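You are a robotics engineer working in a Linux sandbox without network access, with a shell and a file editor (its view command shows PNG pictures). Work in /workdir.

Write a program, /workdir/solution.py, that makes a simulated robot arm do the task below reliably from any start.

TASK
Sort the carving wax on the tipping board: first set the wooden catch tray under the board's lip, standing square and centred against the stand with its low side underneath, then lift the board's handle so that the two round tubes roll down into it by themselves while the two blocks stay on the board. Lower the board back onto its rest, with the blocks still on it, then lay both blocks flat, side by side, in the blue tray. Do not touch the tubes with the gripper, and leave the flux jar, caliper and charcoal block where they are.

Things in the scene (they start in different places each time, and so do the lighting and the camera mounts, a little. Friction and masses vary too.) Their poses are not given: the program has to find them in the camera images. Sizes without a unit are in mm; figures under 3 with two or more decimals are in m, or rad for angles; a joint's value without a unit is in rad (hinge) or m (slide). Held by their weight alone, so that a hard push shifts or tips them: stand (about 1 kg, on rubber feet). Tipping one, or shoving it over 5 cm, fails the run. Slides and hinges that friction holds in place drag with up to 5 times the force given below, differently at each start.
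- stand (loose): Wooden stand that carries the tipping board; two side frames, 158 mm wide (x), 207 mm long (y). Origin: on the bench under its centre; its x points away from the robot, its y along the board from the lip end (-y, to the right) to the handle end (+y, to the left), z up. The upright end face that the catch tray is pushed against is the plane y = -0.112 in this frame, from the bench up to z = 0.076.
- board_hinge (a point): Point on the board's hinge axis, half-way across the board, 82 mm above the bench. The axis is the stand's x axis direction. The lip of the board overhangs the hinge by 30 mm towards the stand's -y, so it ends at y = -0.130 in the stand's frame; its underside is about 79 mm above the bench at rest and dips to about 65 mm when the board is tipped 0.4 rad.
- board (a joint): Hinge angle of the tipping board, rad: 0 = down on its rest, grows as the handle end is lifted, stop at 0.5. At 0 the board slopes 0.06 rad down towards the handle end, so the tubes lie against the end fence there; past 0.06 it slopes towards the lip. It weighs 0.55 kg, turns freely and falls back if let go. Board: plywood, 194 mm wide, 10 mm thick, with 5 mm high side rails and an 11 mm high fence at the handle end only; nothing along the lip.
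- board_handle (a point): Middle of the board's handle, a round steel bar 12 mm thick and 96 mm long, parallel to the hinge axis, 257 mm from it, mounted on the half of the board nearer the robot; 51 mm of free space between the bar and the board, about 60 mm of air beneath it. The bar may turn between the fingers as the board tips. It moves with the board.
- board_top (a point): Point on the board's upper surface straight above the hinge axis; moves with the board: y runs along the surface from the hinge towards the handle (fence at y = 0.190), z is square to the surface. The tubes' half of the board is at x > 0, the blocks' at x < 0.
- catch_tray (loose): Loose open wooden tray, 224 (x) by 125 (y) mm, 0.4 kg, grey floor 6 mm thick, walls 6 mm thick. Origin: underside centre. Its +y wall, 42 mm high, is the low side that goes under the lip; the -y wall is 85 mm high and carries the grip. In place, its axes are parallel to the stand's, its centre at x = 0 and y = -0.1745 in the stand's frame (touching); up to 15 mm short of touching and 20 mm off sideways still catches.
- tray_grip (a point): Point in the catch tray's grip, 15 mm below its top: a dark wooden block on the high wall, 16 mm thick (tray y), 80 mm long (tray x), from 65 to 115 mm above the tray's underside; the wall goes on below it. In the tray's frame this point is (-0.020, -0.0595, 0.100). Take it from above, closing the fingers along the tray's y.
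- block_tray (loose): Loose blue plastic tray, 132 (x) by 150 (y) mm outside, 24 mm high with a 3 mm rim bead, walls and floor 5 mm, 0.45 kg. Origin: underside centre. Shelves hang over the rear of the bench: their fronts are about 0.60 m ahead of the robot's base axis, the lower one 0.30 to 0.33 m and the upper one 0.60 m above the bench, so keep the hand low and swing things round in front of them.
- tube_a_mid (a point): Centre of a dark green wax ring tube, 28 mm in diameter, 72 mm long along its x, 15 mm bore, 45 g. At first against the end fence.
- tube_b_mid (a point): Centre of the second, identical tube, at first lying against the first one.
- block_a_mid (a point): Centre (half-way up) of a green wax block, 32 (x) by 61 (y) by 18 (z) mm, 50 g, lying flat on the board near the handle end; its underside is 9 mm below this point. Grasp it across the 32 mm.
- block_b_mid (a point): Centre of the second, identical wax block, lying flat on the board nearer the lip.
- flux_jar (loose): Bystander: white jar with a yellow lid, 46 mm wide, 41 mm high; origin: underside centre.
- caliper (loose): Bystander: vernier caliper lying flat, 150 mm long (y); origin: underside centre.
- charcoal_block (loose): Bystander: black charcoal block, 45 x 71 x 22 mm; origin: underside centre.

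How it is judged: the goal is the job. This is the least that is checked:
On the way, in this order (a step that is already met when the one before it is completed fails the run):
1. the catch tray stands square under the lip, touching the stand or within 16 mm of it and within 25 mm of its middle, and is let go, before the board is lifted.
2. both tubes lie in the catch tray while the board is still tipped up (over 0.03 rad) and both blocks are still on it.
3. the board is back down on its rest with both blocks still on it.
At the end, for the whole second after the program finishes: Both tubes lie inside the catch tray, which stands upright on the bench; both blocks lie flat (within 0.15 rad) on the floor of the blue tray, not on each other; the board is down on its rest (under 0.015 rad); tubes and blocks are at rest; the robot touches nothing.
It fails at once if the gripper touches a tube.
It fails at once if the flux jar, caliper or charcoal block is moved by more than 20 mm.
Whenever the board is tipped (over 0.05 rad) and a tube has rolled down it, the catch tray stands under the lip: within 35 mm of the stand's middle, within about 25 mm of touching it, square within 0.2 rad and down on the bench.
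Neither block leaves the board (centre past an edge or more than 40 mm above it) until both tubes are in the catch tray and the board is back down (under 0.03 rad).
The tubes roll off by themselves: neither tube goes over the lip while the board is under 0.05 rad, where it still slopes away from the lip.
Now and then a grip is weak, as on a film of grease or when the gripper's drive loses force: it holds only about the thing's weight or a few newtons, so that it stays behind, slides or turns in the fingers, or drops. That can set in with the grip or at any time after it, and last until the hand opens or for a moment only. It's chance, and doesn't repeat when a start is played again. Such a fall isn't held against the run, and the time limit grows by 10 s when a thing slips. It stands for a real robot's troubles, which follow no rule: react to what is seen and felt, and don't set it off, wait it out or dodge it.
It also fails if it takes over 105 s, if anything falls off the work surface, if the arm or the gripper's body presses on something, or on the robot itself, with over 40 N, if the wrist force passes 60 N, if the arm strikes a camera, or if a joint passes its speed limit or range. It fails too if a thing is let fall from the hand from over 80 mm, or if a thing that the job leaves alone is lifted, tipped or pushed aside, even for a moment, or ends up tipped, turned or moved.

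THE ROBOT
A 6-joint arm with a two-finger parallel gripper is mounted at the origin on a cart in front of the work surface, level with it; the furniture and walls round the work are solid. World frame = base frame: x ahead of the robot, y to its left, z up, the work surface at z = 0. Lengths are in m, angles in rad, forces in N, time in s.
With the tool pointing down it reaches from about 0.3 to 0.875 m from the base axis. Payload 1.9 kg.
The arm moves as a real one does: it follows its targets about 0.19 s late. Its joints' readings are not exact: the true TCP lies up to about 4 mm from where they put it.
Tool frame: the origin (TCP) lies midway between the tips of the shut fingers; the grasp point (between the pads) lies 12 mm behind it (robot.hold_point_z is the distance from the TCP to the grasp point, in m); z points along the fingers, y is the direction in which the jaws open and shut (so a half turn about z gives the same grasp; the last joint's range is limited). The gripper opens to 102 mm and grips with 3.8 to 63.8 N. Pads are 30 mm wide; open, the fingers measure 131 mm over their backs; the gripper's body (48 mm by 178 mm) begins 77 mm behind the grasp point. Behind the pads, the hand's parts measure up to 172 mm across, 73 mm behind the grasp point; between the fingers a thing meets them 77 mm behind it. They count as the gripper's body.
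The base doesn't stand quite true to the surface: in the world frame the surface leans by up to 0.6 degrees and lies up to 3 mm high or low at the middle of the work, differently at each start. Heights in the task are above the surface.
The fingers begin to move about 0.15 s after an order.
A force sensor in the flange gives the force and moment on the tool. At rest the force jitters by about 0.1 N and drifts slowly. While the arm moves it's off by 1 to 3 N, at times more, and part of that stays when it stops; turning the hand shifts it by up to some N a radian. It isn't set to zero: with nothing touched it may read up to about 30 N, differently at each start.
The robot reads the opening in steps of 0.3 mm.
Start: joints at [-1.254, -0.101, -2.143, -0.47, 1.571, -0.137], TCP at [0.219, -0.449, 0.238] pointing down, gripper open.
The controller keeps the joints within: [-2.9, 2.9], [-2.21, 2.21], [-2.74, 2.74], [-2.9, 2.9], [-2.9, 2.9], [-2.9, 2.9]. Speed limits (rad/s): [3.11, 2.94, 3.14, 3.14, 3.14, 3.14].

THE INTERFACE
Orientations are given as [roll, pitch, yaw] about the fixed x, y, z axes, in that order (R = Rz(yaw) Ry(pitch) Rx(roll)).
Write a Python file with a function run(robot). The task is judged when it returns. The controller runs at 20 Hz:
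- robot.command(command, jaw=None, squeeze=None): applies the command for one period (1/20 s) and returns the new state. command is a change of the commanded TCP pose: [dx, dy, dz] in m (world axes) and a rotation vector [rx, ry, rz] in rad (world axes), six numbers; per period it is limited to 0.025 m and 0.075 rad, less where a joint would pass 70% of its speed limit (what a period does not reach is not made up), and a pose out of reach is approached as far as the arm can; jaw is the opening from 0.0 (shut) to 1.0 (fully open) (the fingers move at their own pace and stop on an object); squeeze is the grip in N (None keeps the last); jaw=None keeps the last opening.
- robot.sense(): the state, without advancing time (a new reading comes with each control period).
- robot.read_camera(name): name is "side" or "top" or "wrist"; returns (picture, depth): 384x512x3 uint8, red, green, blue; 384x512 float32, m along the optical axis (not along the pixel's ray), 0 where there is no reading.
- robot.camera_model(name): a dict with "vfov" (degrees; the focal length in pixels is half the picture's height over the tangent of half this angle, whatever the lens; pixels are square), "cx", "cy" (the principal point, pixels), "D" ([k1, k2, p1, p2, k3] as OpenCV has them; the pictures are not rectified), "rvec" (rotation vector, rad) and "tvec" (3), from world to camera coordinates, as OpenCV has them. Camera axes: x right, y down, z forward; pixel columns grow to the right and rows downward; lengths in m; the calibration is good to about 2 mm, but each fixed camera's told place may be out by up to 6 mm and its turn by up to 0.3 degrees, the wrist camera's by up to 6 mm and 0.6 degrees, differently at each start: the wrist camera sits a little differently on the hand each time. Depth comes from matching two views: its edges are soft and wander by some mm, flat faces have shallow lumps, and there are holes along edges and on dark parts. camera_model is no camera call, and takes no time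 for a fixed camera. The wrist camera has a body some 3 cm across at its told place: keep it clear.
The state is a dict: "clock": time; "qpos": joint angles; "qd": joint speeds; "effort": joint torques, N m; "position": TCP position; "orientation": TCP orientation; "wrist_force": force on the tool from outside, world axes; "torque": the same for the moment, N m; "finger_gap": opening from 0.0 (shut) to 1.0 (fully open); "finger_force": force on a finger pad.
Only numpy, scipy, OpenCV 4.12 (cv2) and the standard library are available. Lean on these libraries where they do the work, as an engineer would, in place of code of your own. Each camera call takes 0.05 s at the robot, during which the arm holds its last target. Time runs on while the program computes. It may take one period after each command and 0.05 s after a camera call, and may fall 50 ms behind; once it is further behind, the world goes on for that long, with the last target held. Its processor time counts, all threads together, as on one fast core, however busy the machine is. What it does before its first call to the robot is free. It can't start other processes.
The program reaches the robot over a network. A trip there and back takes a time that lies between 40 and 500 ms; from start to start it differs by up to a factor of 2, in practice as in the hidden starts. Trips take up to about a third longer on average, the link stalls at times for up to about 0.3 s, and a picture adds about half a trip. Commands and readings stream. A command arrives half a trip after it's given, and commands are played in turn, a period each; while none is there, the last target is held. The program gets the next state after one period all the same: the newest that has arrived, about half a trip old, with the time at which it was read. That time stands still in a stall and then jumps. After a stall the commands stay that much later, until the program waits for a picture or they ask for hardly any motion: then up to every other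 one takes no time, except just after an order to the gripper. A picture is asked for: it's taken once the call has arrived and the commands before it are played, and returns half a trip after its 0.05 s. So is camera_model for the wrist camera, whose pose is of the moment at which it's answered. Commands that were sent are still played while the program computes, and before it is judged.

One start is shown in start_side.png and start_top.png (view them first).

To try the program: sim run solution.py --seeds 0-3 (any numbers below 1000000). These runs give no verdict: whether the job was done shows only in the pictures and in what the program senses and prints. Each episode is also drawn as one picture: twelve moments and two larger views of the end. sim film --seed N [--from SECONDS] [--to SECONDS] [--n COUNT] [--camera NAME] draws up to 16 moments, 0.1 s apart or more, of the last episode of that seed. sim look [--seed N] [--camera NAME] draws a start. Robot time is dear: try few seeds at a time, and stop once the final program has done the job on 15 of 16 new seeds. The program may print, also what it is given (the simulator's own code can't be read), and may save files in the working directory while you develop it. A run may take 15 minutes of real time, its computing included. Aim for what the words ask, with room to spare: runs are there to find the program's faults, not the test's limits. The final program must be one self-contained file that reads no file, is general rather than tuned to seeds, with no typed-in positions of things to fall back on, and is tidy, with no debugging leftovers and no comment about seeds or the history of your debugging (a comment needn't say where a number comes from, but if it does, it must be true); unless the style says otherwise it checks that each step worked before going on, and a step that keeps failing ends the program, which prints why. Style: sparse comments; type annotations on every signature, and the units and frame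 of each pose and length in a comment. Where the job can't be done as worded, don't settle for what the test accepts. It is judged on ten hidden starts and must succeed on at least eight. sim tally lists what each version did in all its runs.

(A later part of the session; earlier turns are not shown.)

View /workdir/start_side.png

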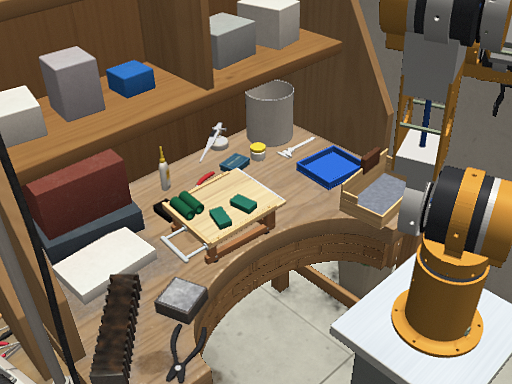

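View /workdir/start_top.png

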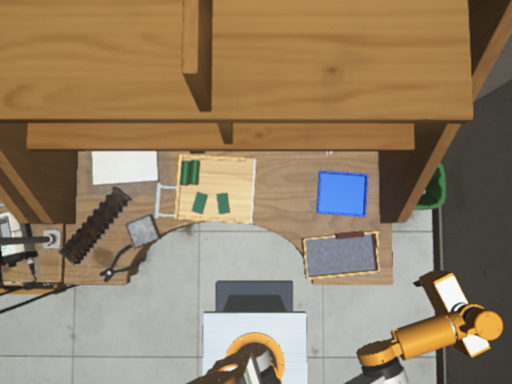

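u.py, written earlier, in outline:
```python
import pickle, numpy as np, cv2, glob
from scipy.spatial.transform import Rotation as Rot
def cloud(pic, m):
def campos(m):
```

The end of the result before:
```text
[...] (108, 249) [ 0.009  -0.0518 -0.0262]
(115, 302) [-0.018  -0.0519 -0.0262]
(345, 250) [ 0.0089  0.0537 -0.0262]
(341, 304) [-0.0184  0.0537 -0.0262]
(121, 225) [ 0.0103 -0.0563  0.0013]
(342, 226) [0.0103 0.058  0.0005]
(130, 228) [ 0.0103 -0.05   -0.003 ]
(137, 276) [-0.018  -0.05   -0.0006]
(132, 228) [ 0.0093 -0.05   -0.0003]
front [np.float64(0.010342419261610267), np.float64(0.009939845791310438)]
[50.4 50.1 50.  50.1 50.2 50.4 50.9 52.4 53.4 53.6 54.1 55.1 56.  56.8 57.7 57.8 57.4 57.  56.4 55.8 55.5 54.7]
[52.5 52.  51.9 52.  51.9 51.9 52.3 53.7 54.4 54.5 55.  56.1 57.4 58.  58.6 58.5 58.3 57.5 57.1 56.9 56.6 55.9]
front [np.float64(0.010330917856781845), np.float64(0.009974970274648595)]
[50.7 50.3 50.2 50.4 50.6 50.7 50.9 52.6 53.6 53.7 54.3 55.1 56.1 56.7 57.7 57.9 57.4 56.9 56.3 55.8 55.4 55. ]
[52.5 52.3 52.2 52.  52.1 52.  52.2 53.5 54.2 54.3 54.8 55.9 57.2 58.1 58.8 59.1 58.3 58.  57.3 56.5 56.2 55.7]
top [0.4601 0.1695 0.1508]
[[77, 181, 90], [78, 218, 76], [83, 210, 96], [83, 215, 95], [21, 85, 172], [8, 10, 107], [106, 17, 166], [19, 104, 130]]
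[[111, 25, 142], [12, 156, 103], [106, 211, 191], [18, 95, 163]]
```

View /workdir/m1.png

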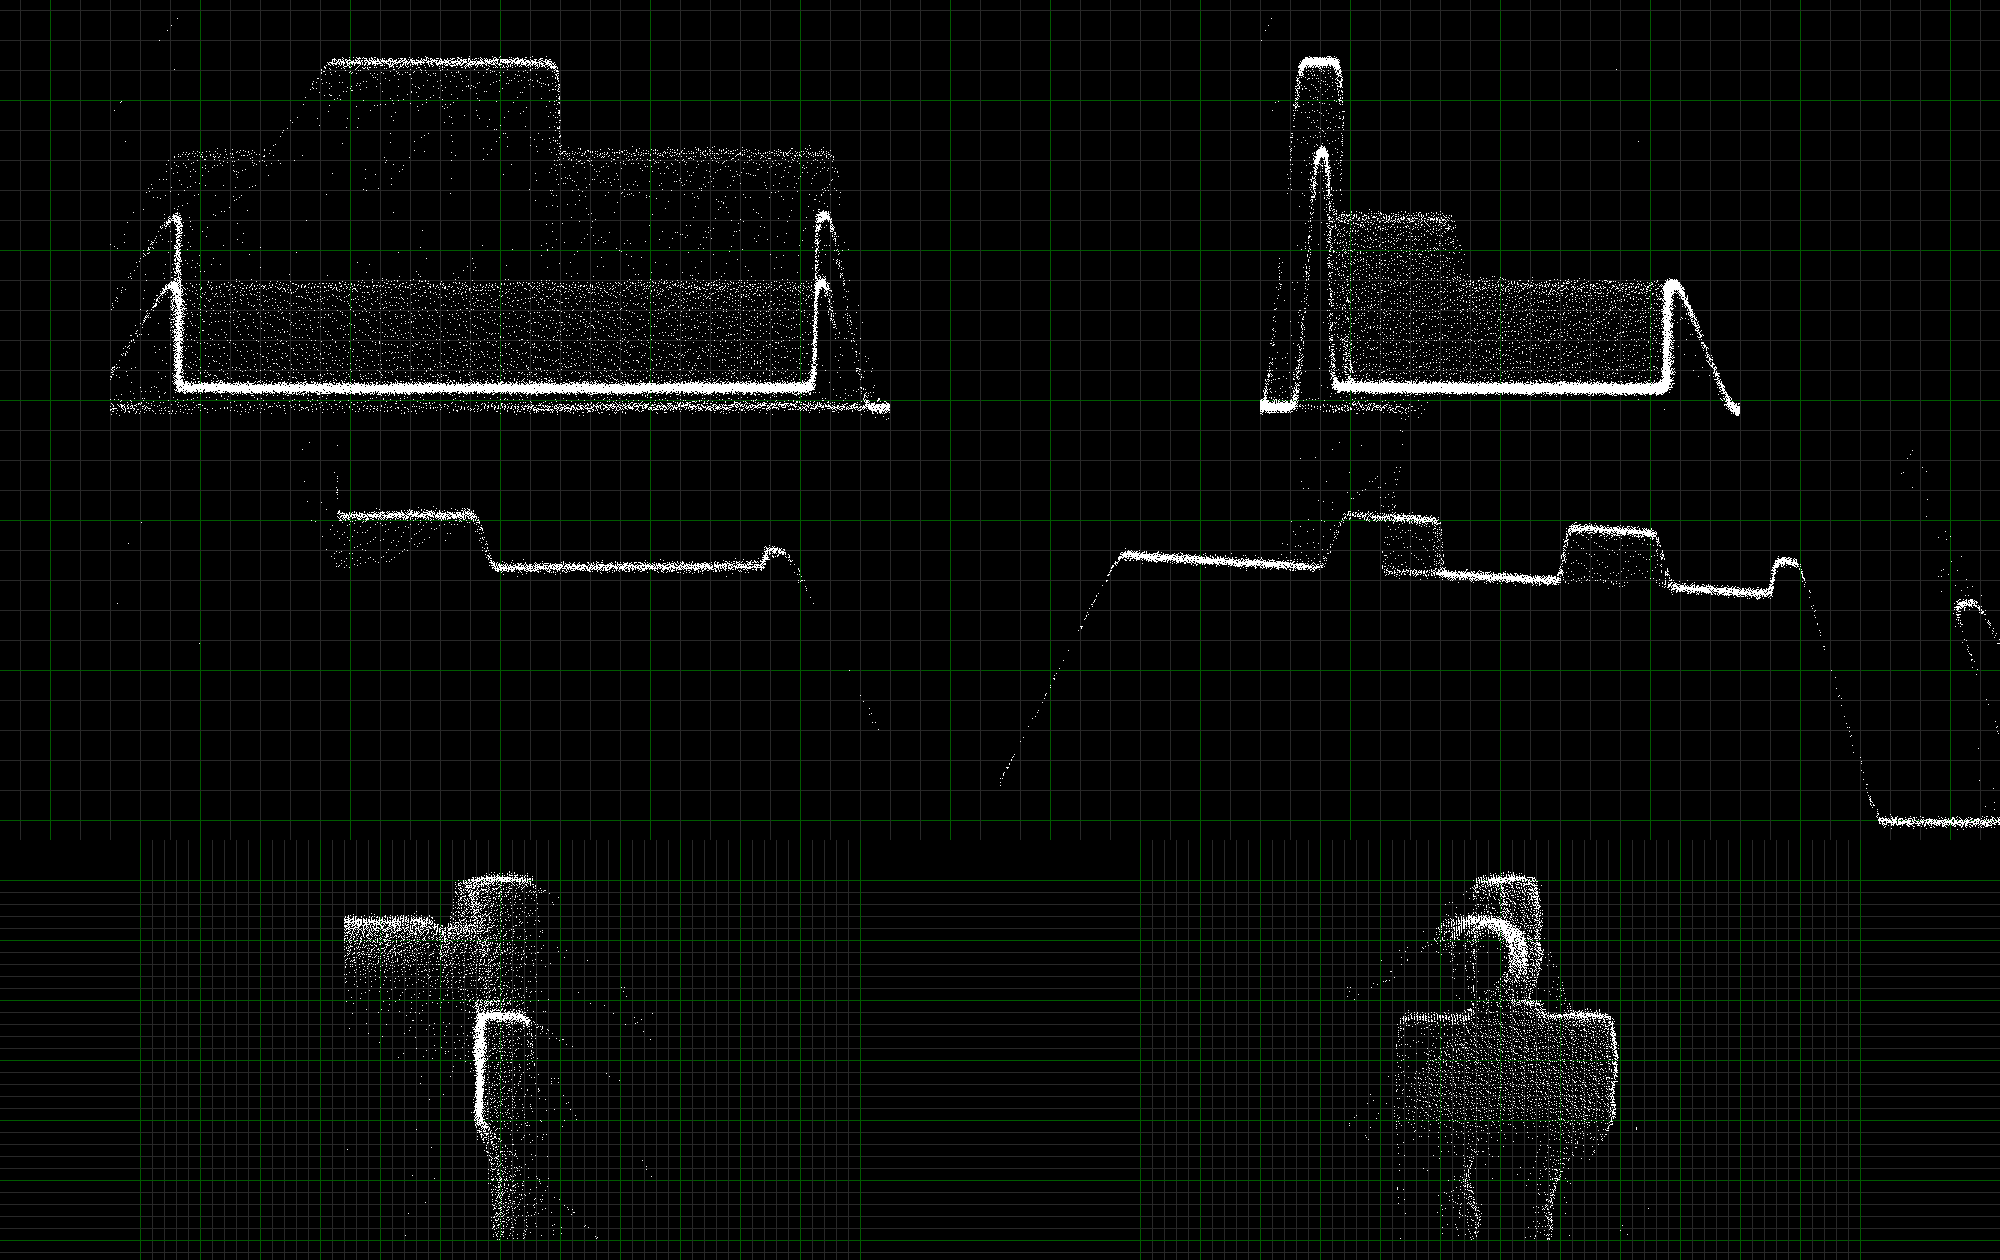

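```bash
cd /workdir; cat > solution.py <<'E'
"""Sort the carving wax: set the catch tray, tip the tubes into it, lay the blocks in the blue tray.

Lengths are in m, angles in rad, forces in N and times in s; all in the world frame unless noted.
A hand pose is [x, y, z, roll, pitch, yaw] of the TCP, with roll = pitch = 0 pointing straight down.
"""
from __future__ import annotations

from dataclasses import dataclass
from itertools import product
from typing import Any, Callable, Iterator, Sequence

import cv2
import numpy as np
from scipy.ndimage import uniform_filter1d
from scipy.optimize import least_squares
from scipy.spatial.transform import Rotation

Array = np.ndarray

PERIOD = 0.05  # s
FLIP = Rotation.from_euler("x", np.pi)

# Hand, m, tool frame.
JAW_MAX = 0.102
FINGER_HALF_WIDTH = 0.015
FINGER_PROFILE_Z = (-0.067, -0.049, -0.0355, -0.029, -0.024, 0.0)
FINGER_PROFILE_Y = (0.0043, 0.0075, 0.0033, 0.0027, 0.0, 0.0)  # inner face, behind the pad's face
# Boxes round one half of the hand: half width (x), reach beyond the pad's face (y), start behind the TCP.
FINGER_BOXES = ((0.015, 0.010, 0.0), (0.015, 0.017, 0.026))
BODY_BOX = (0.024, 0.089, 0.085)  # as above, but reach from the tool's axis
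CAMERA_RADIUS = 0.016

# Room, m, world frame.
SHELF_FRONT = 0.60
SHELF_UNDERSIDE = 0.30
TRAVEL_Z = 0.15  # TCP height that clears everything on the bench
TRAVEL_X = 0.49  # furthest TCP x at which the wrist camera passes in front of the shelf

# Stand and board, m, stand frame.
HINGE = np.array([0.0, -0.100, 0.082])
BOARD_CENTRE = np.array([0.0, -0.015, 0.082])  # middle of the upper surface, at rest
BOARD_SIZE = (0.194, 0.230)
REST_SLOPE = 0.06  # rad
HANDLE_X = -0.043
HANDLE_RADIUS = 0.257  # from the hinge axis
BAR = 0.012
DOCK_Y = -0.1745  # the catch tray's centre when it touches the stand

# Trays and blocks, m, each in its own frame.
CATCH_SIZE = (0.224, 0.125)
GRIP = np.array([-0.020, -0.0595, 0.100])
GRIP_SIZE = (0.080, 0.016)
GRIP_TOP = 0.115
BLUE_SIZE = (0.132, 0.150)
BLUE_FLOOR = 0.005
BLUE_SLOTS = ((-0.010, 0.037), (-0.010, -0.014))  # off-centre, to keep the hand off the bench's side panel
BLOCK = (0.061, 0.032, 0.018)


class Failure(Exception):
    """A step that cannot be completed."""


# ---------------------------------------------------------------- geometry


@dataclass
class Frame:
    """An upright frame: origin in m and yaw in rad, in the world frame."""

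    origin: Array
    yaw: float

    def world(self, local: Sequence[float] | Array) -> Array:
        return self.origin + np.asarray(local) @ about_z(self.yaw).T

    def local(self, world: Array) -> Array:
        return (world - self.origin) @ about_z(self.yaw)


@dataclass
class Block:
    """A wax block's upper face: centre (m), axes (columns: long side, short side, normal), world frame."""

    top: Array
    axes: Array
    size: tuple[float, float, float]  # m, along those axes


def about_z(yaw: float) -> Array:
    return Rotation.from_euler("z", yaw).as_matrix()


def nearest_angle(angle: float, near: float, step: float) -> float:
    return angle + step * round((near - angle) / step)


def hand_pose(position: Sequence[float] | Array, yaw: float, pitch: float = 0.0, roll: float = 0.0) -> Array:
    return np.array([*position, roll, pitch, yaw])


def tool_rotation(pose: Array) -> Rotation:
    return Rotation.from_euler("xyz", pose[3:]) * FLIP


def raised(pose: Array, height: float) -> Array:
    return pose + [0, 0, height, 0, 0, 0]


def overhead(pose: Array, z: float = TRAVEL_Z) -> Array:
    """The upright pose at travel height z (m) from which `pose` is reached, in front of the shelf."""
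    return hand_pose([min(pose[0], TRAVEL_X), pose[1], max(pose[2], z)], pose[5])


def fit_plane(points: Array) -> tuple[Array, Array]:
    """Centre (m) and upward normal of the plane through most of the points."""
    kept = points[:: max(1, len(points) // 3000)]
    for _ in range(4):
        centre = kept.mean(axis=0)
        normal = np.linalg.eigh(np.cov(kept.T))[1][:, 0]
        off = np.abs((kept - centre) @ normal)
        kept = kept[off <= max(2.5 * np.median(off), 0.001)]
    return centre, normal * np.sign(normal[2])


def fit_rectangle(xy: Array, near: float) -> tuple[Array, float, Array]:
    """Centre (m), yaw within 45 degrees of `near`, and sides (m) of the tightest rectangle, bar strays."""
    xy = xy[:: max(1, len(xy) // 4000)]

    def extent(yaw: float) -> Array:
        return np.percentile(xy @ about_z(yaw)[:2, :2], [0.3, 99.7], axis=0)

    yaw = nearest_angle(np.radians(cv2.minAreaRect(xy.astype(np.float32))[2]), near, np.pi / 2)
    for span in (0.08, 0.016):
        yaw = min(yaw + np.linspace(-span, span, 9), key=lambda a: np.diff(extent(a), axis=0).prod())
    low, high = extent(yaw)
    return about_z(yaw)[:2, :2] @ (low + high) / 2, float(yaw), high - low


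def patches(mask: Array, least: int, opening: int = 3) -> Iterator[Array]:
    """Connected parts of an image mask with at least `least` pixels, largest first."""
    solid = cv2.morphologyEx(mask.astype(np.uint8), cv2.MORPH_CLOSE, np.ones((2, 2), np.uint8))
    solid = cv2.morphologyEx(solid, cv2.MORPH_OPEN, np.ones((opening, opening), np.uint8))
    _, labels, stats, _ = cv2.connectedComponentsWithStats(solid, connectivity=4)
    for label in np.argsort(-stats[1:, cv2.CC_STAT_AREA]) + 1:
        if stats[label, cv2.CC_STAT_AREA] >= least:
            yield (labels == label) & mask


# ---------------------------------------------------------------- cameras


class View:
    """One picture with a point (m, world frame) and a surface normal for each pixel."""

    def __init__(self, rgb: Array, depth: Array, rays: Array, rotation: Array, origin: Array) -> None:
        known = (depth > 0).astype(np.float32)
        smooth = cv2.blur(depth, (3, 3)) / np.maximum(cv2.blur(known, (3, 3)), 1e-3)
        directions = cv2.transform(rays, rotation)
        self.points = directions * smooth[..., None] + origin.astype(np.float32)
        normals = np.cross(cv2.Sobel(self.points, -1, 0, 1, ksize=5), cv2.Sobel(self.points, -1, 1, 0, ksize=5))
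        self.normals = normals / (np.linalg.norm(normals, axis=2, keepdims=True) + 1e-12)
        # Depth is smeared across edges, into false surfaces that lie along the line of sight.
        facing = -np.einsum("ijk,ijk->ij", self.normals, directions)
        self.valid = (depth > 0) & (facing > 0.25)
        self.z = self.points[..., 2]
        self.area = (depth * np.abs(rays[192, 257, 0] - rays[192, 256, 0])) ** 2  # m^2 per pixel
        hue, saturation, value = cv2.split(cv2.cvtColor(cv2.blur(rgb, (2, 2)), cv2.COLOR_RGB2HSV))
        self.green = (hue > 60) & (hue < 94) & (saturation > 110) & (value > 22)
        self.blue = (hue > 97) & (hue < 125) & (saturation > 130) & (value > 45)
        self.grey = (saturation < 70) & (value > 50)

    def band(self, low: float, high: float) -> Array:
        return self.valid & (self.z > low) & (self.z < high)


def pixel_rays(model: dict[str, Any]) -> Array:
    """Each pixel's ray in the camera frame, scaled to unit depth."""
    focal = 192 / np.tan(np.radians(model["vfov"]) / 2)
    matrix = np.array([[focal, 0, model["cx"]], [0, focal, model["cy"]], [0, 0, 1]])
    pixels = np.dstack(np.meshgrid(np.arange(512.0), np.arange(384.0))).reshape(-1, 1, 2)
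    xy = cv2.undistortPoints(pixels, matrix, np.asarray(model["D"])).reshape(384, 512, 2)
    return np.dstack([xy, np.ones((384, 512))]).astype(np.float32)


def camera_pose(model: dict[str, Any]) -> tuple[Array, Array]:
    """Rotation (camera to world) and position (m, world frame)."""
    rotation = Rotation.from_rotvec(model["rvec"]).as_matrix().T
    return rotation, -rotation @ model["tvec"]


def mount_error(points: Array, half_gap: float) -> Array:
    """How far (m, tool frame) the fingers appear from where they are, given points in the tool frame."""
    x, y, z = points.T
    near = (np.abs(x) < 0.03) & (np.abs(np.abs(y) - half_gap) < 0.025) & (z > -0.064) & (z < -0.008)
    x, y, z = points[near].T
    if len(x) < 500:
        raise Failure("the wrist camera does not see the fingers")
    front = np.percentile(x, 85)
    inner = (x < front - 0.006) & (x > front - 0.022)

    def misfit(shift: Array) -> Array:
        setback = np.interp(z[inner] - shift[1], FINGER_PROFILE_Z, FINGER_PROFILE_Y)
        return np.abs(y[inner] - shift[0]) - half_gap - setback

    dy, dz = least_squares(misfit, np.zeros(2), loss="soft_l1", f_scale=0.0005, x_scale=0.001).x
    face = (np.abs(x - front) < 0.003) & (np.abs(y - dy) > half_gap + 0.009)
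    return np.array([np.median(x[face]) - FINGER_HALF_WIDTH, dy, dz])


class Cameras:
    """The top camera, and the wrist camera with its mount corrected against the open fingers."""

    def __init__(self, robot: Any) -> None:
        self.robot = robot
        top, wrist = robot.camera_model("top"), robot.camera_model("wrist")
        self.top_rays, self.top_pose = pixel_rays(top), camera_pose(top)
        self.wrist_rays = pixel_rays(wrist)
        tool, tcp = self._tool()
        rotation, position = camera_pose(wrist)
        self.mount_rotation, self.mount = tool.T @ rotation, tool.T @ (position - tcp)  # tool frame, m
        depth = robot.read_camera("wrist")[1]
        seen = (self.wrist_rays * depth[..., None])[depth > 0] @ self.mount_rotation.T + self.mount
        self.mount = self.mount - mount_error(seen, robot.sense()["finger_gap"] * JAW_MAX / 2)

    def _tool(self) -> tuple[Array, Array]:
        state = self.robot.sense()
        return Rotation.from_euler("xyz", state["orientation"]).as_matrix(), np.array(state["position"])

    def top(self) -> View:
        return View(*self.robot.read_camera("top"), self.top_rays, *self.top_pose)

    def wrist(self) -> View:
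        """A wrist picture, less the hand and what it holds. The arm must be at rest."""
        rgb, depth = self.robot.read_camera("wrist")
        tool, tcp = self._tool()
        view = View(rgb, depth, self.wrist_rays, tool @ self.mount_rotation, tcp + tool @ self.mount)
        view.valid &= (view.points - tcp.astype(np.float32)) @ tool[:, 2].astype(np.float32) > 0.008
        return view


# ---------------------------------------------------------------- finding things


def find_stand(view: View) -> Frame | None:
    """The stand's frame, from the outline of the board at rest."""
    for patch in patches(view.band(0.062, 0.102) & ~view.green, 2500, opening=5):
        centre, normal = fit_plane(view.points[patch])
        height = (view.points - centre) @ normal
        slab = view.valid & (height > -0.004) & (height < 0.035) & (view.z < 0.13)
        width = int(0.025 / np.sqrt(np.median(view.area[patch])))  # pixels; wide enough to shed the handle
        filled = cv2.morphologyEx(slab.astype(np.uint8), cv2.MORPH_CLOSE, np.ones((5, 5), np.uint8))
        core = next(patches(filled > 0, 2500, opening=width | 1), None)
        if core is None:
            continue
        xy, yaw, sides = fit_rectangle(view.points[core & slab][:, :2], 0.0)
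        if np.abs(sides - BOARD_SIZE).max() < 0.025:
            z = centre[2] - (xy - centre[:2]) @ normal[:2] / normal[2]
            return Frame(np.append(xy, z) - about_z(yaw) @ BOARD_CENTRE, yaw)
    return None


def board_angle(view: View, stand: Frame) -> float:
    """The hinge angle (rad), from the height of the board's surface along its length."""
    local = stand.local(view.points[view.band(0.06, 0.2) & ~view.green]) - HINGE
    local = local[(np.abs(local[:, 0]) < 0.08) & (local[:, 1] > 0.0) & (local[:, 1] < 0.17) & (local[:, 2] < 0.08)]
    if len(local) < 200:
        return float("nan")
    normal = fit_plane(local)[1]
    return float(np.arctan2(-normal[1], normal[2]) + REST_SLOPE)


def find_catch_floor(view: View) -> Frame | None:
    """The catch tray's frame, roughly, from its grey floor and the side on which the high wall stands."""
    for patch in patches(view.band(-0.012, 0.025) & view.grey, 1000):
        xy, yaw, sides = fit_rectangle(view.points[patch][:, :2], 0.0)
        if np.abs(np.sort(sides)[::-1] - CATCH_SIZE + 0.018).max() > 0.03:
            continue
        tray = Frame(np.append(xy, 0.0), yaw + (np.pi / 2 if sides[1] > sides[0] else 0.0))
        high = tray.local(view.points[view.band(0.065, 0.13)])
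        high = high[(np.abs(high[:, 0]) < 0.08) & (np.abs(high[:, 1]) < 0.08)]
        if len(high):
            turn = np.pi if np.median(high[:, 1]) > 0 else 0.0
            return Frame(tray.origin, nearest_angle(tray.yaw + turn, np.pi / 4, 2 * np.pi))
    return None


def find_catch_tray(view: View, near: float) -> Frame | None:
    """The catch tray's frame, from its grip and high wall; `near` is its yaw to within a quarter turn."""
    for patch in patches(view.band(0.104, 0.128) & (view.normals[..., 2] > 0.85) & ~view.green, 400):
        points = view.points[patch]
        xy, yaw, sides = fit_rectangle(points[:, :2], near)
        if sides[1] > sides[0]:
            yaw, sides = nearest_angle(yaw + np.pi / 2, near, np.pi), sides[::-1]
        if abs(sides[0] - GRIP_SIZE[0]) > 0.012 or abs(sides[1] - GRIP_SIZE[1]) > 0.008:
            continue
        grip = Frame(np.append(xy, np.median(points[:, 2]) - GRIP_TOP), yaw)
        wall = grip.local(view.points[view.band(grip.origin[2] + 0.077, grip.origin[2] + 0.088)])
        wall = wall[(np.abs(wall[:, 1]) < 0.012) & (np.abs(wall[:, 0] + GRIP[0]) < 0.105) & (np.abs(wall[:, 0]) > 0.05)]
        if len(wall) > 50:
            yaw += float(np.median(wall[:, 1] / wall[:, 0]))
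        return Frame(grip.origin - about_z(yaw) @ (GRIP * [1, 1, 0]), yaw)
    return None


def find_blue_tray(view: View, tolerance: float) -> Frame | None:
    """The blue tray's frame, if its outline has the right size to within `tolerance` (m)."""
    blue = view.band(-0.012, 0.04) & view.blue
    floor = next(patches(blue, 1000), None)
    if floor is None:
        return None
    middle = np.median(view.points[floor], axis=0)
    points = view.points[blue]
    points = points[np.linalg.norm(points - middle, axis=1) < 0.135]
    rim = points[points[:, 2] > middle[2] + 0.009]
    if len(rim) < 100:
        return None
    xy, yaw, sides = fit_rectangle(rim[:, :2], 0.0)
    if np.abs(sides - BLUE_SIZE).max() > tolerance:
        return None
    return Frame(np.append(xy, middle[2] - BLUE_FLOOR), yaw)


def find_blocks(view: View) -> list[Block]:
    """Flat green faces that are a block's size, whichever way up it lies."""
    faces = [(BLOCK[0], BLOCK[1], BLOCK[2]), (BLOCK[0], BLOCK[2], BLOCK[1]), (BLOCK[1], BLOCK[2], BLOCK[0])]
    blocks = []
    for patch in patches(view.band(-0.005, 0.17) & view.green & (view.normals[..., 2] > 0.72), 200):
        points = view.points[patch].astype(float)
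        centre, normal = fit_plane(points)
        if np.median(view.normals[patch] @ normal) < 0.96:  # rounded: a tube
            continue
        tilt = Rotation.align_vectors([normal], [[0, 0, 1]])[0].as_matrix()
        flat = (points - centre) @ tilt
        xy, yaw, sides = fit_rectangle(flat[np.abs(flat[:, 2]) < 0.002, :2], 0.0)
        if sides[1] > sides[0]:
            yaw, sides = yaw + np.pi / 2, sides[::-1]
        size = min(faces, key=lambda face: np.abs(sides + 0.002 - face[:2]).max())
        if np.abs(sides + 0.002 - size[:2]).max() < 0.007:
            blocks.append(Block(centre + tilt @ np.append(xy, 0.0), tilt @ about_z(yaw), size))
    return blocks


def green_area(view: View, frame: Frame, low: Sequence[float], high: Sequence[float]) -> float:
    """Area (m^2) of the wax seen inside a box whose corners (m) are given in `frame`."""
    wax = view.green & (view.area > 0)
    local = frame.local(view.points[wax])
    return float(view.area[wax][np.all((local > low) & (local < high), axis=1)].sum())


# ---------------------------------------------------------------- motion


class Arm:
    """Streams smooth paths to the robot and keeps track of the commanded hand pose."""

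    def __init__(self, robot: Any) -> None:
        self.robot = robot
        self.state = robot.sense()
        rotation = Rotation.from_euler("xyz", self.state["orientation"]) * FLIP.inv()
        self.pose = np.append(self.state["position"], rotation.as_euler("xyz"))

    @property
    def gap(self) -> float:
        return self.state["finger_gap"] * JAW_MAX  # m

    def step(self, pose: Array, jaw: float | None = None, squeeze: float | None = None) -> None:
        turn = (tool_rotation(pose) * tool_rotation(self.pose).inv()).as_rotvec()
        self.state = self.robot.command(np.append(pose[:3] - self.pose[:3], turn), jaw=jaw, squeeze=squeeze)
        self.pose = pose.copy()

    def move(self, *poses: Array, speed: float = 0.3, spin: float = 1.1,
             stop: Callable[[], bool] | None = None) -> bool:
        """Pass through the poses at `speed` (m/s) and `spin` (rad/s); False if `stop` cut it short."""
        knots = np.array([self.pose, *poses])
        legs = np.diff(knots, axis=0)
        spans = np.maximum(np.linalg.norm(legs[:, :3], axis=1) / speed, np.linalg.norm(legs[:, 3:], axis=1) / spin)
        times = np.append(0.0, np.cumsum(spans + 1e-6))
        blend = 7 if speed > 0.1 else 3  # periods
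        ticks = np.arange(1 - blend // 2, np.ceil(times[-1] / PERIOD) + blend // 2 + 1) * PERIOD
        path = np.column_stack([np.interp(ticks, times, column) for column in knots.T])
        path = uniform_filter1d(np.vstack([knots[0], path]), blend, axis=0, mode="nearest")[1:]
        for pose in path:
            self.step(pose)
            if stop is not None and stop():
                return False
        return True

    def settle(self) -> None:
        """Wait until the arm has arrived, or has stopped against something."""
        for count in range(40):
            self.step(self.pose)
            slow = np.abs(self.state["qd"]).max() < 0.025
            off = np.linalg.norm(self.state["position"] - self.pose[:3])
            if slow and count >= 3 and off < (0.0015 if count < 16 else 0.006):
                return

    def force(self, periods: int = 3) -> Array:
        """The wrist force (N, world axes), averaged while holding still."""
        readings = []
        for _ in range(periods):
            self.step(self.pose)
            readings.append(self.state["wrist_force"])
        return np.mean(readings, axis=0)

    def touch(self, pose: Array, speed: float, limit: float) -> bool:
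        """Creep from rest to `pose`; True if a force over `limit` (N) was met, and the hand stays there."""
        direction = (pose[:3] - self.pose[:3]) / np.linalg.norm(pose[:3] - self.pose[:3])
        free = self.force()

        def met() -> bool:
            return bool((free - self.state["wrist_force"]) @ direction > limit)

        if self.move(pose, speed=speed, stop=met):
            for _ in range(14):
                self.step(pose)
                if met():
                    break
                if (pose[:3] - self.state["position"]) @ direction < 0.0005:
                    return False
            else:
                return False
        back = self.pose.copy()
        back[:3] += direction * min((self.state["position"] - back[:3]) @ direction, 0.0)
        self.move(back, speed=0.05)
        return True

    def open(self, width: float, wait: bool = True) -> None:
        """Open the fingers to `width` (m)."""
        self.step(self.pose, jaw=min(width / JAW_MAX, 1.0))
        for _ in range(30 if wait else 0):
            self.step(self.pose)
            if abs(self.gap - width) < 0.0015:
                return

    def close(self, width: float, squeeze: float) -> bool:
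        """Grip with `squeeze` (N); True if the fingers stop on something `width` (m) thick."""
        self.step(self.pose, jaw=0.0, squeeze=squeeze)
        steady = 0
        for _ in range(36):
            before = self.state
            self.step(self.pose)
            if self.state["clock"] > before["clock"]:
                stopped = abs(self.state["finger_gap"] - before["finger_gap"]) < 0.004
                steady = steady + 1 if stopped and (self.state["finger_force"] > 0.5 or self.gap < 0.003) else 0
            if steady >= 3:
                break
        return self.holds(width)

    def holds(self, width: float) -> bool:
        return abs(self.gap - width) < 0.004


# ---------------------------------------------------------------- planning


def grip_pose(tray: Frame, lift: float, hold_z: float) -> Array:
    """The hand pose that holds the catch tray's grip, with the tray `lift` (m) above `tray`."""
    return hand_pose(tray.world(GRIP) + [0, 0, lift - hold_z], tray.yaw)


def tray_route(start: Frame, goal: Frame, blue: Frame) -> list[Frame]:
    """Tray frames that wheel round the blue tray, close enough to stay over the bench beside the cut-out."""
    corners = blue.world([[sx * BLUE_SIZE[0] / 2, sy * BLUE_SIZE[1] / 2, 0] for sx in (-1, 1) for sy in (-1, 1)])
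    pivot = corners[1]

    def offsets(tray: Frame) -> Array:
        """How far (m, tray axes) the tray's centre is past the pivot, and from the nearest corner."""
        return -np.array([tray.local(pivot)[0], tray.local(corners)[:, 1].max()])

    turn = goal.yaw - start.yaw
    if abs(turn) < 0.25:
        return [goal]
    route = []
    for share in np.linspace(0, 1, int(abs(turn) / 0.1) + 2)[1:-1]:
        yaw = start.yaw + share * turn
        along, away = (1 - share) * offsets(start) + share * offsets(goal)
        hug = np.clip(min(share, 1 - share) * abs(turn) / 0.5, 0, 1)
        away += hug * (CATCH_SIZE[1] / 2 + 0.017 - away)
        origin = Frame(pivot, yaw).world([along, away + Frame(pivot, yaw).local(corners)[:, 1].max(), 0])
        origin[2] = start.origin[2] + share * (goal.origin[2] - start.origin[2])
        route.append(Frame(origin, yaw))
    return route + [goal]


@dataclass
class Grasp:
    """A hand pose on a block, with the widths (m) of the block and of the opened fingers."""

    pose: Array
    width: float
    opening: float


def hand_hits(pose: Array, opening: float, points: Array, margin: float) -> int:
    """How many points (m) come within `margin` (m) of the hand on its way down to `pose`."""
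    x, y, z = np.abs(local := (points - pose[:3]) @ tool_rotation(pose).as_matrix()).T
    behind = -local[:, 2]
    hit = (x < BODY_BOX[0] + margin) & (y < BODY_BOX[1] + margin) & (behind > BODY_BOX[2] - margin)
    for half_width, reach, start in FINGER_BOXES:
        beside = np.abs(y - (opening + reach) / 2) < reach / 2 + margin
        hit |= (x < half_width + margin) & beside & (behind > start - 0.001)
    return int(hit.sum())


def plan_grasp(block: Block, view: View, mount: Array) -> Grasp | None:
    """The best grasp that keeps clear of the scene, and well clear of other wax. `mount`: m, tool frame."""
    near = view.valid & (np.abs(view.points[..., :2] - block.top[:2]).max(axis=2) < 0.12) & (view.z > 0.003)
    points, wax = view.points[near][::2], view.green[near][::2]
    local = (points - block.top) @ block.axes
    other = np.any(np.abs(local[:, :2]) > np.array(block.size[:2]) / 2 + 0.003, axis=1) | (local[:, 2] > 0.004)
    other &= local[:, 2] > -0.02
    points, wax = points[other], wax[other]
    # A block that is not lying flat is taken so that pitching the hand lays it down.
    closing = (1, 0) if block.size[2] == BLOCK[2] else (0,)
    for axis, spare, shift, depth, sign in product(closing, (0.022, 0.014, 0.008), (0, -0.2, 0.2), (0.013, 0.008), (1, -1)):
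        across, normal = block.axes[:, axis], block.axes[:, 2]
        ahead = np.cross(across, normal)
        flip = sign * (1 if ahead[0] + 0.3 * ahead[1] > 0 else -1)
        angles = Rotation.from_matrix(np.column_stack([flip * ahead, flip * across, normal])).as_euler("xyz")
        pose = np.append(block.top - depth * normal + shift * block.size[1 - axis] * ahead, angles)
        camera = tool_rotation(pose).apply(mount) + raised(pose, 0.045)[:3] + CAMERA_RADIUS
        if abs(pose[5]) > 2.0 or pose[0] > SHELF_FRONT - 0.04:
            continue
        if camera[0] > SHELF_FRONT - 0.008 and camera[2] > SHELF_UNDERSIDE - 0.008:
            continue
        opening = block.size[axis] + spare
        if hand_hits(pose, opening, points, 0.002) < 6 and hand_hits(pose, opening, points[wax], 0.005) < 3:
            return Grasp(pose, block.size[axis], opening)
    return None
E
cat > t1.py <<'E'
from u import *
import solution as s, time
np.set_printoptions(precision=4,suppress=True,linewidth=200)
S,L=pickle.load(open(glob.glob('d/p1*')[0],'rb'))
D=pickle.load(open(glob.glob('d/p0*')[0],'rb'))
class Fake:
    def __init__(s,w,t): s.cur={'wrist':w,'top':t}; s.st=w[3]
    def camera_model(s,n): return s.cur[n][2]
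    def read_camera(s,n): return s.cur[n][1]
    def sense(s): return s.st
for f in (Fake(('',*D['wrist'],D['s']),('',*D['top'])),Fake(S[0],S[1])):
    t=time.time();C=s.Cameras(f);print(C.mount,time.time()-t)
    t=time.time();v=C.top();print(time.time()-t);print(s.find_stand(v),s.find_catch_floor(v),s.find_blue_tray(v,.02),time.time()-t,sep='\n')
    st=s.find_stand(v);print(s.board_angle(v,st), s.green_area(v,st,(0,-.13,.06),(.1,.11,.2)),s.green_area(v,st,(-.1,-.13,.06),(0,.11,.2)))
ims=[]
for w in [x for x in S if x[0]=='wrist']:
    f.cur['wrist']=w;f.st=w[3];t=time.time();v=C.wrist()
    print('--',w[3]['position']);
    for r in (s.find_stand(v),s.find_catch_tray(v,1.57),s.find_blue_tray(v,.008)):
        print('  ',r)
    for b in s.find_blocks(v): print('  B',b.top,b.axes[:,0],b.axes[:,2],b.size,s.plan_grasp(b,v,C.mount))
    print('  ',s.board_angle(v,st),time.time()-t)
    im=((v.normals+1)*127).astype(np.uint8);im[~v.valid]=0;ims.append(im)
    P=v.points[v.band(.055,.08)&v.grey&(v.points[...,1]>.26)&(v.points[...,1]<.31)]
    if len(P)>100:
        if s.find_stand(v): ST=s.find_stand(v)
        Q=ST.local(P);Q=Q[Q[:,1]>.148];print('  bar',np.percentile(Q,[1,50,99],axis=0).T)
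ims.append(ims[0]*0);cv2.imwrite('m1.png',np.vstack([np.hstack(ims[i:i+3]) for i in (0,3,6)]))
E
python3 t1.py
```

View /workdir/m1.png

```text
[ 0.0762  0.0218 -0.1685] 0.058861494064331055
0.022635936737060547
Frame(origin=array([ 0.5282,  0.1793, -0.0006]), yaw=0.051110458317336654)
Frame(origin=array([ 0.3387, -0.2731,  0.    ]), yaw=1.7559589626363017)
Frame(origin=array([ 0.5149, -0.253 , -0.0011]), yaw=-0.06522487779497466)
0.042090415954589844
0.003545669606381918 0.003031685948371887 0.0028663515113294125
[ 0.0784  0.017  -0.1709] 0.05000019073486328
0.009333372116088867
Frame(origin=array([ 0.5327,  0.1351, -0.0028]), yaw=-0.05506305953664638)
Frame(origin=array([ 0.335 , -0.2686,  0.    ]), yaw=1.6741167682882097)
Frame(origin=array([ 0.5108, -0.2538, -0.0075]), yaw=0.04031039550711621)
0.02745509147644043
0.032403110727003796 0.0030262614600360394 0.0027455848176032305
-- [ 0.2191 -0.4489  0.2377]
   None
   Frame(origin=array([ 0.3331, -0.2686, -0.004 ]), yaw=1.6597788020087236)
   None
   nan 0.019312620162963867
-- [ 0.3601 -0.2006  0.2208]
   None
   Frame(origin=array([ 0.3369, -0.267 , -0.0013]), yaw=1.6820357693864485)
   None
   nan 0.02943587303161621
-- [ 0.4601 -0.2205  0.191 ]
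   None
   None
   Frame(origin=array([ 0.5076, -0.2578, -0.0017]), yaw=0.035020881802003995)
   nan 0.028043031692504883
-- [0.4602 0.1694 0.2108]
   Frame(origin=array([0.5282, 0.1309, 0.002 ]), yaw=-0.053384395631183246)
   None
   None
  B [0.4879 0.171  0.0985] [1.     0.0006 0.0019] [-0.002   0.0575  0.9983] (0.061, 0.032, 0.018) Grasp(pose=array([ 0.4879,  0.1703,  0.0855, -0.0575, -0.0019,  0.0006]), width=0.032, opening=0.054)
  B [0.4891 0.0932 0.103 ] [ 0.9727 -0.2315  0.0142] [0.0006 0.0636 0.998 ] (0.061, 0.032, 0.018) Grasp(pose=array([ 0.4891,  0.0924,  0.09  , -0.0621, -0.0142, -0.2337]), width=0.032, opening=0.054)
   0.0015992440334617122 0.05623126029968262
  bar [[-0.0645  0.0003  0.1538]
 [ 0.1484  0.1564  0.1862]
 [ 0.0592  0.0701  0.0728]]
-- [0.4601 0.1696 0.1508]
   Frame(origin=array([0.5172, 0.1305, 0.0013]), yaw=-0.022455187504748758)
   None
   None
  B [0.4891 0.0928 0.1023] [ 0.9744 -0.2244  0.0148] [0.0001 0.0661 0.9978] (0.061, 0.032, 0.018) Grasp(pose=array([ 0.4891,  0.092 ,  0.0894, -0.0645, -0.0148, -0.2263]), width=0.032, opening=0.054)
  B [0.4883 0.1701 0.0977] [1.     0.0049 0.0021] [-0.0024  0.061   0.9981] (0.061, 0.032, 0.018) Grasp(pose=array([ 0.4883,  0.1693,  0.0848, -0.0611, -0.0021,  0.0049]), width=0.032, opening=0.054)
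   0.0008084419309650967 0.06360459327697754
  bar [[-0.075  -0.0234  0.0226]
 [ 0.1493  0.1559  0.1617]
 [ 0.0676  0.0716  0.0729]]
-- [0.4602 0.3194 0.1408]
   None
   None
   None
  B [0.488  0.1719 0.099 ] [1.     0.0041 0.001 ] [-0.0013  0.0611  0.9981] (0.061, 0.032, 0.018) Grasp(pose=array([ 0.488 ,  0.1711,  0.086 , -0.0612, -0.001 ,  0.0041]), width=0.032, opening=0.054)
   0.0026493990104270865 0.04319286346435547
  bar [[-0.0752 -0.022   0.022 ]
 [ 0.1491  0.1603  0.1654]
 [ 0.0704  0.0735  0.0745]]
-- [ 0.4001 -0.0004  0.2007]
   None
   None
   None
  B [0.4894 0.0914 0.1026] [ 0.9765 -0.2149  0.014 ] [-0.0008  0.0613  0.9981] (0.061, 0.032, 0.018) Grasp(pose=array([ 0.4894,  0.0906,  0.0896, -0.0597, -0.014 , -0.2166]), width=0.032, opening=0.054)
   0.0003033703167488952 0.039763689041137695
-- [ 0.3602 -0.2703  0.2008]
   None
   Frame(origin=array([ 0.3357, -0.2676, -0.0017]), yaw=1.686713381583828)
   Frame(origin=array([ 0.5067, -0.2565, -0.0011]), yaw=0.03864981745545444)
   nan 0.024388790130615234
```

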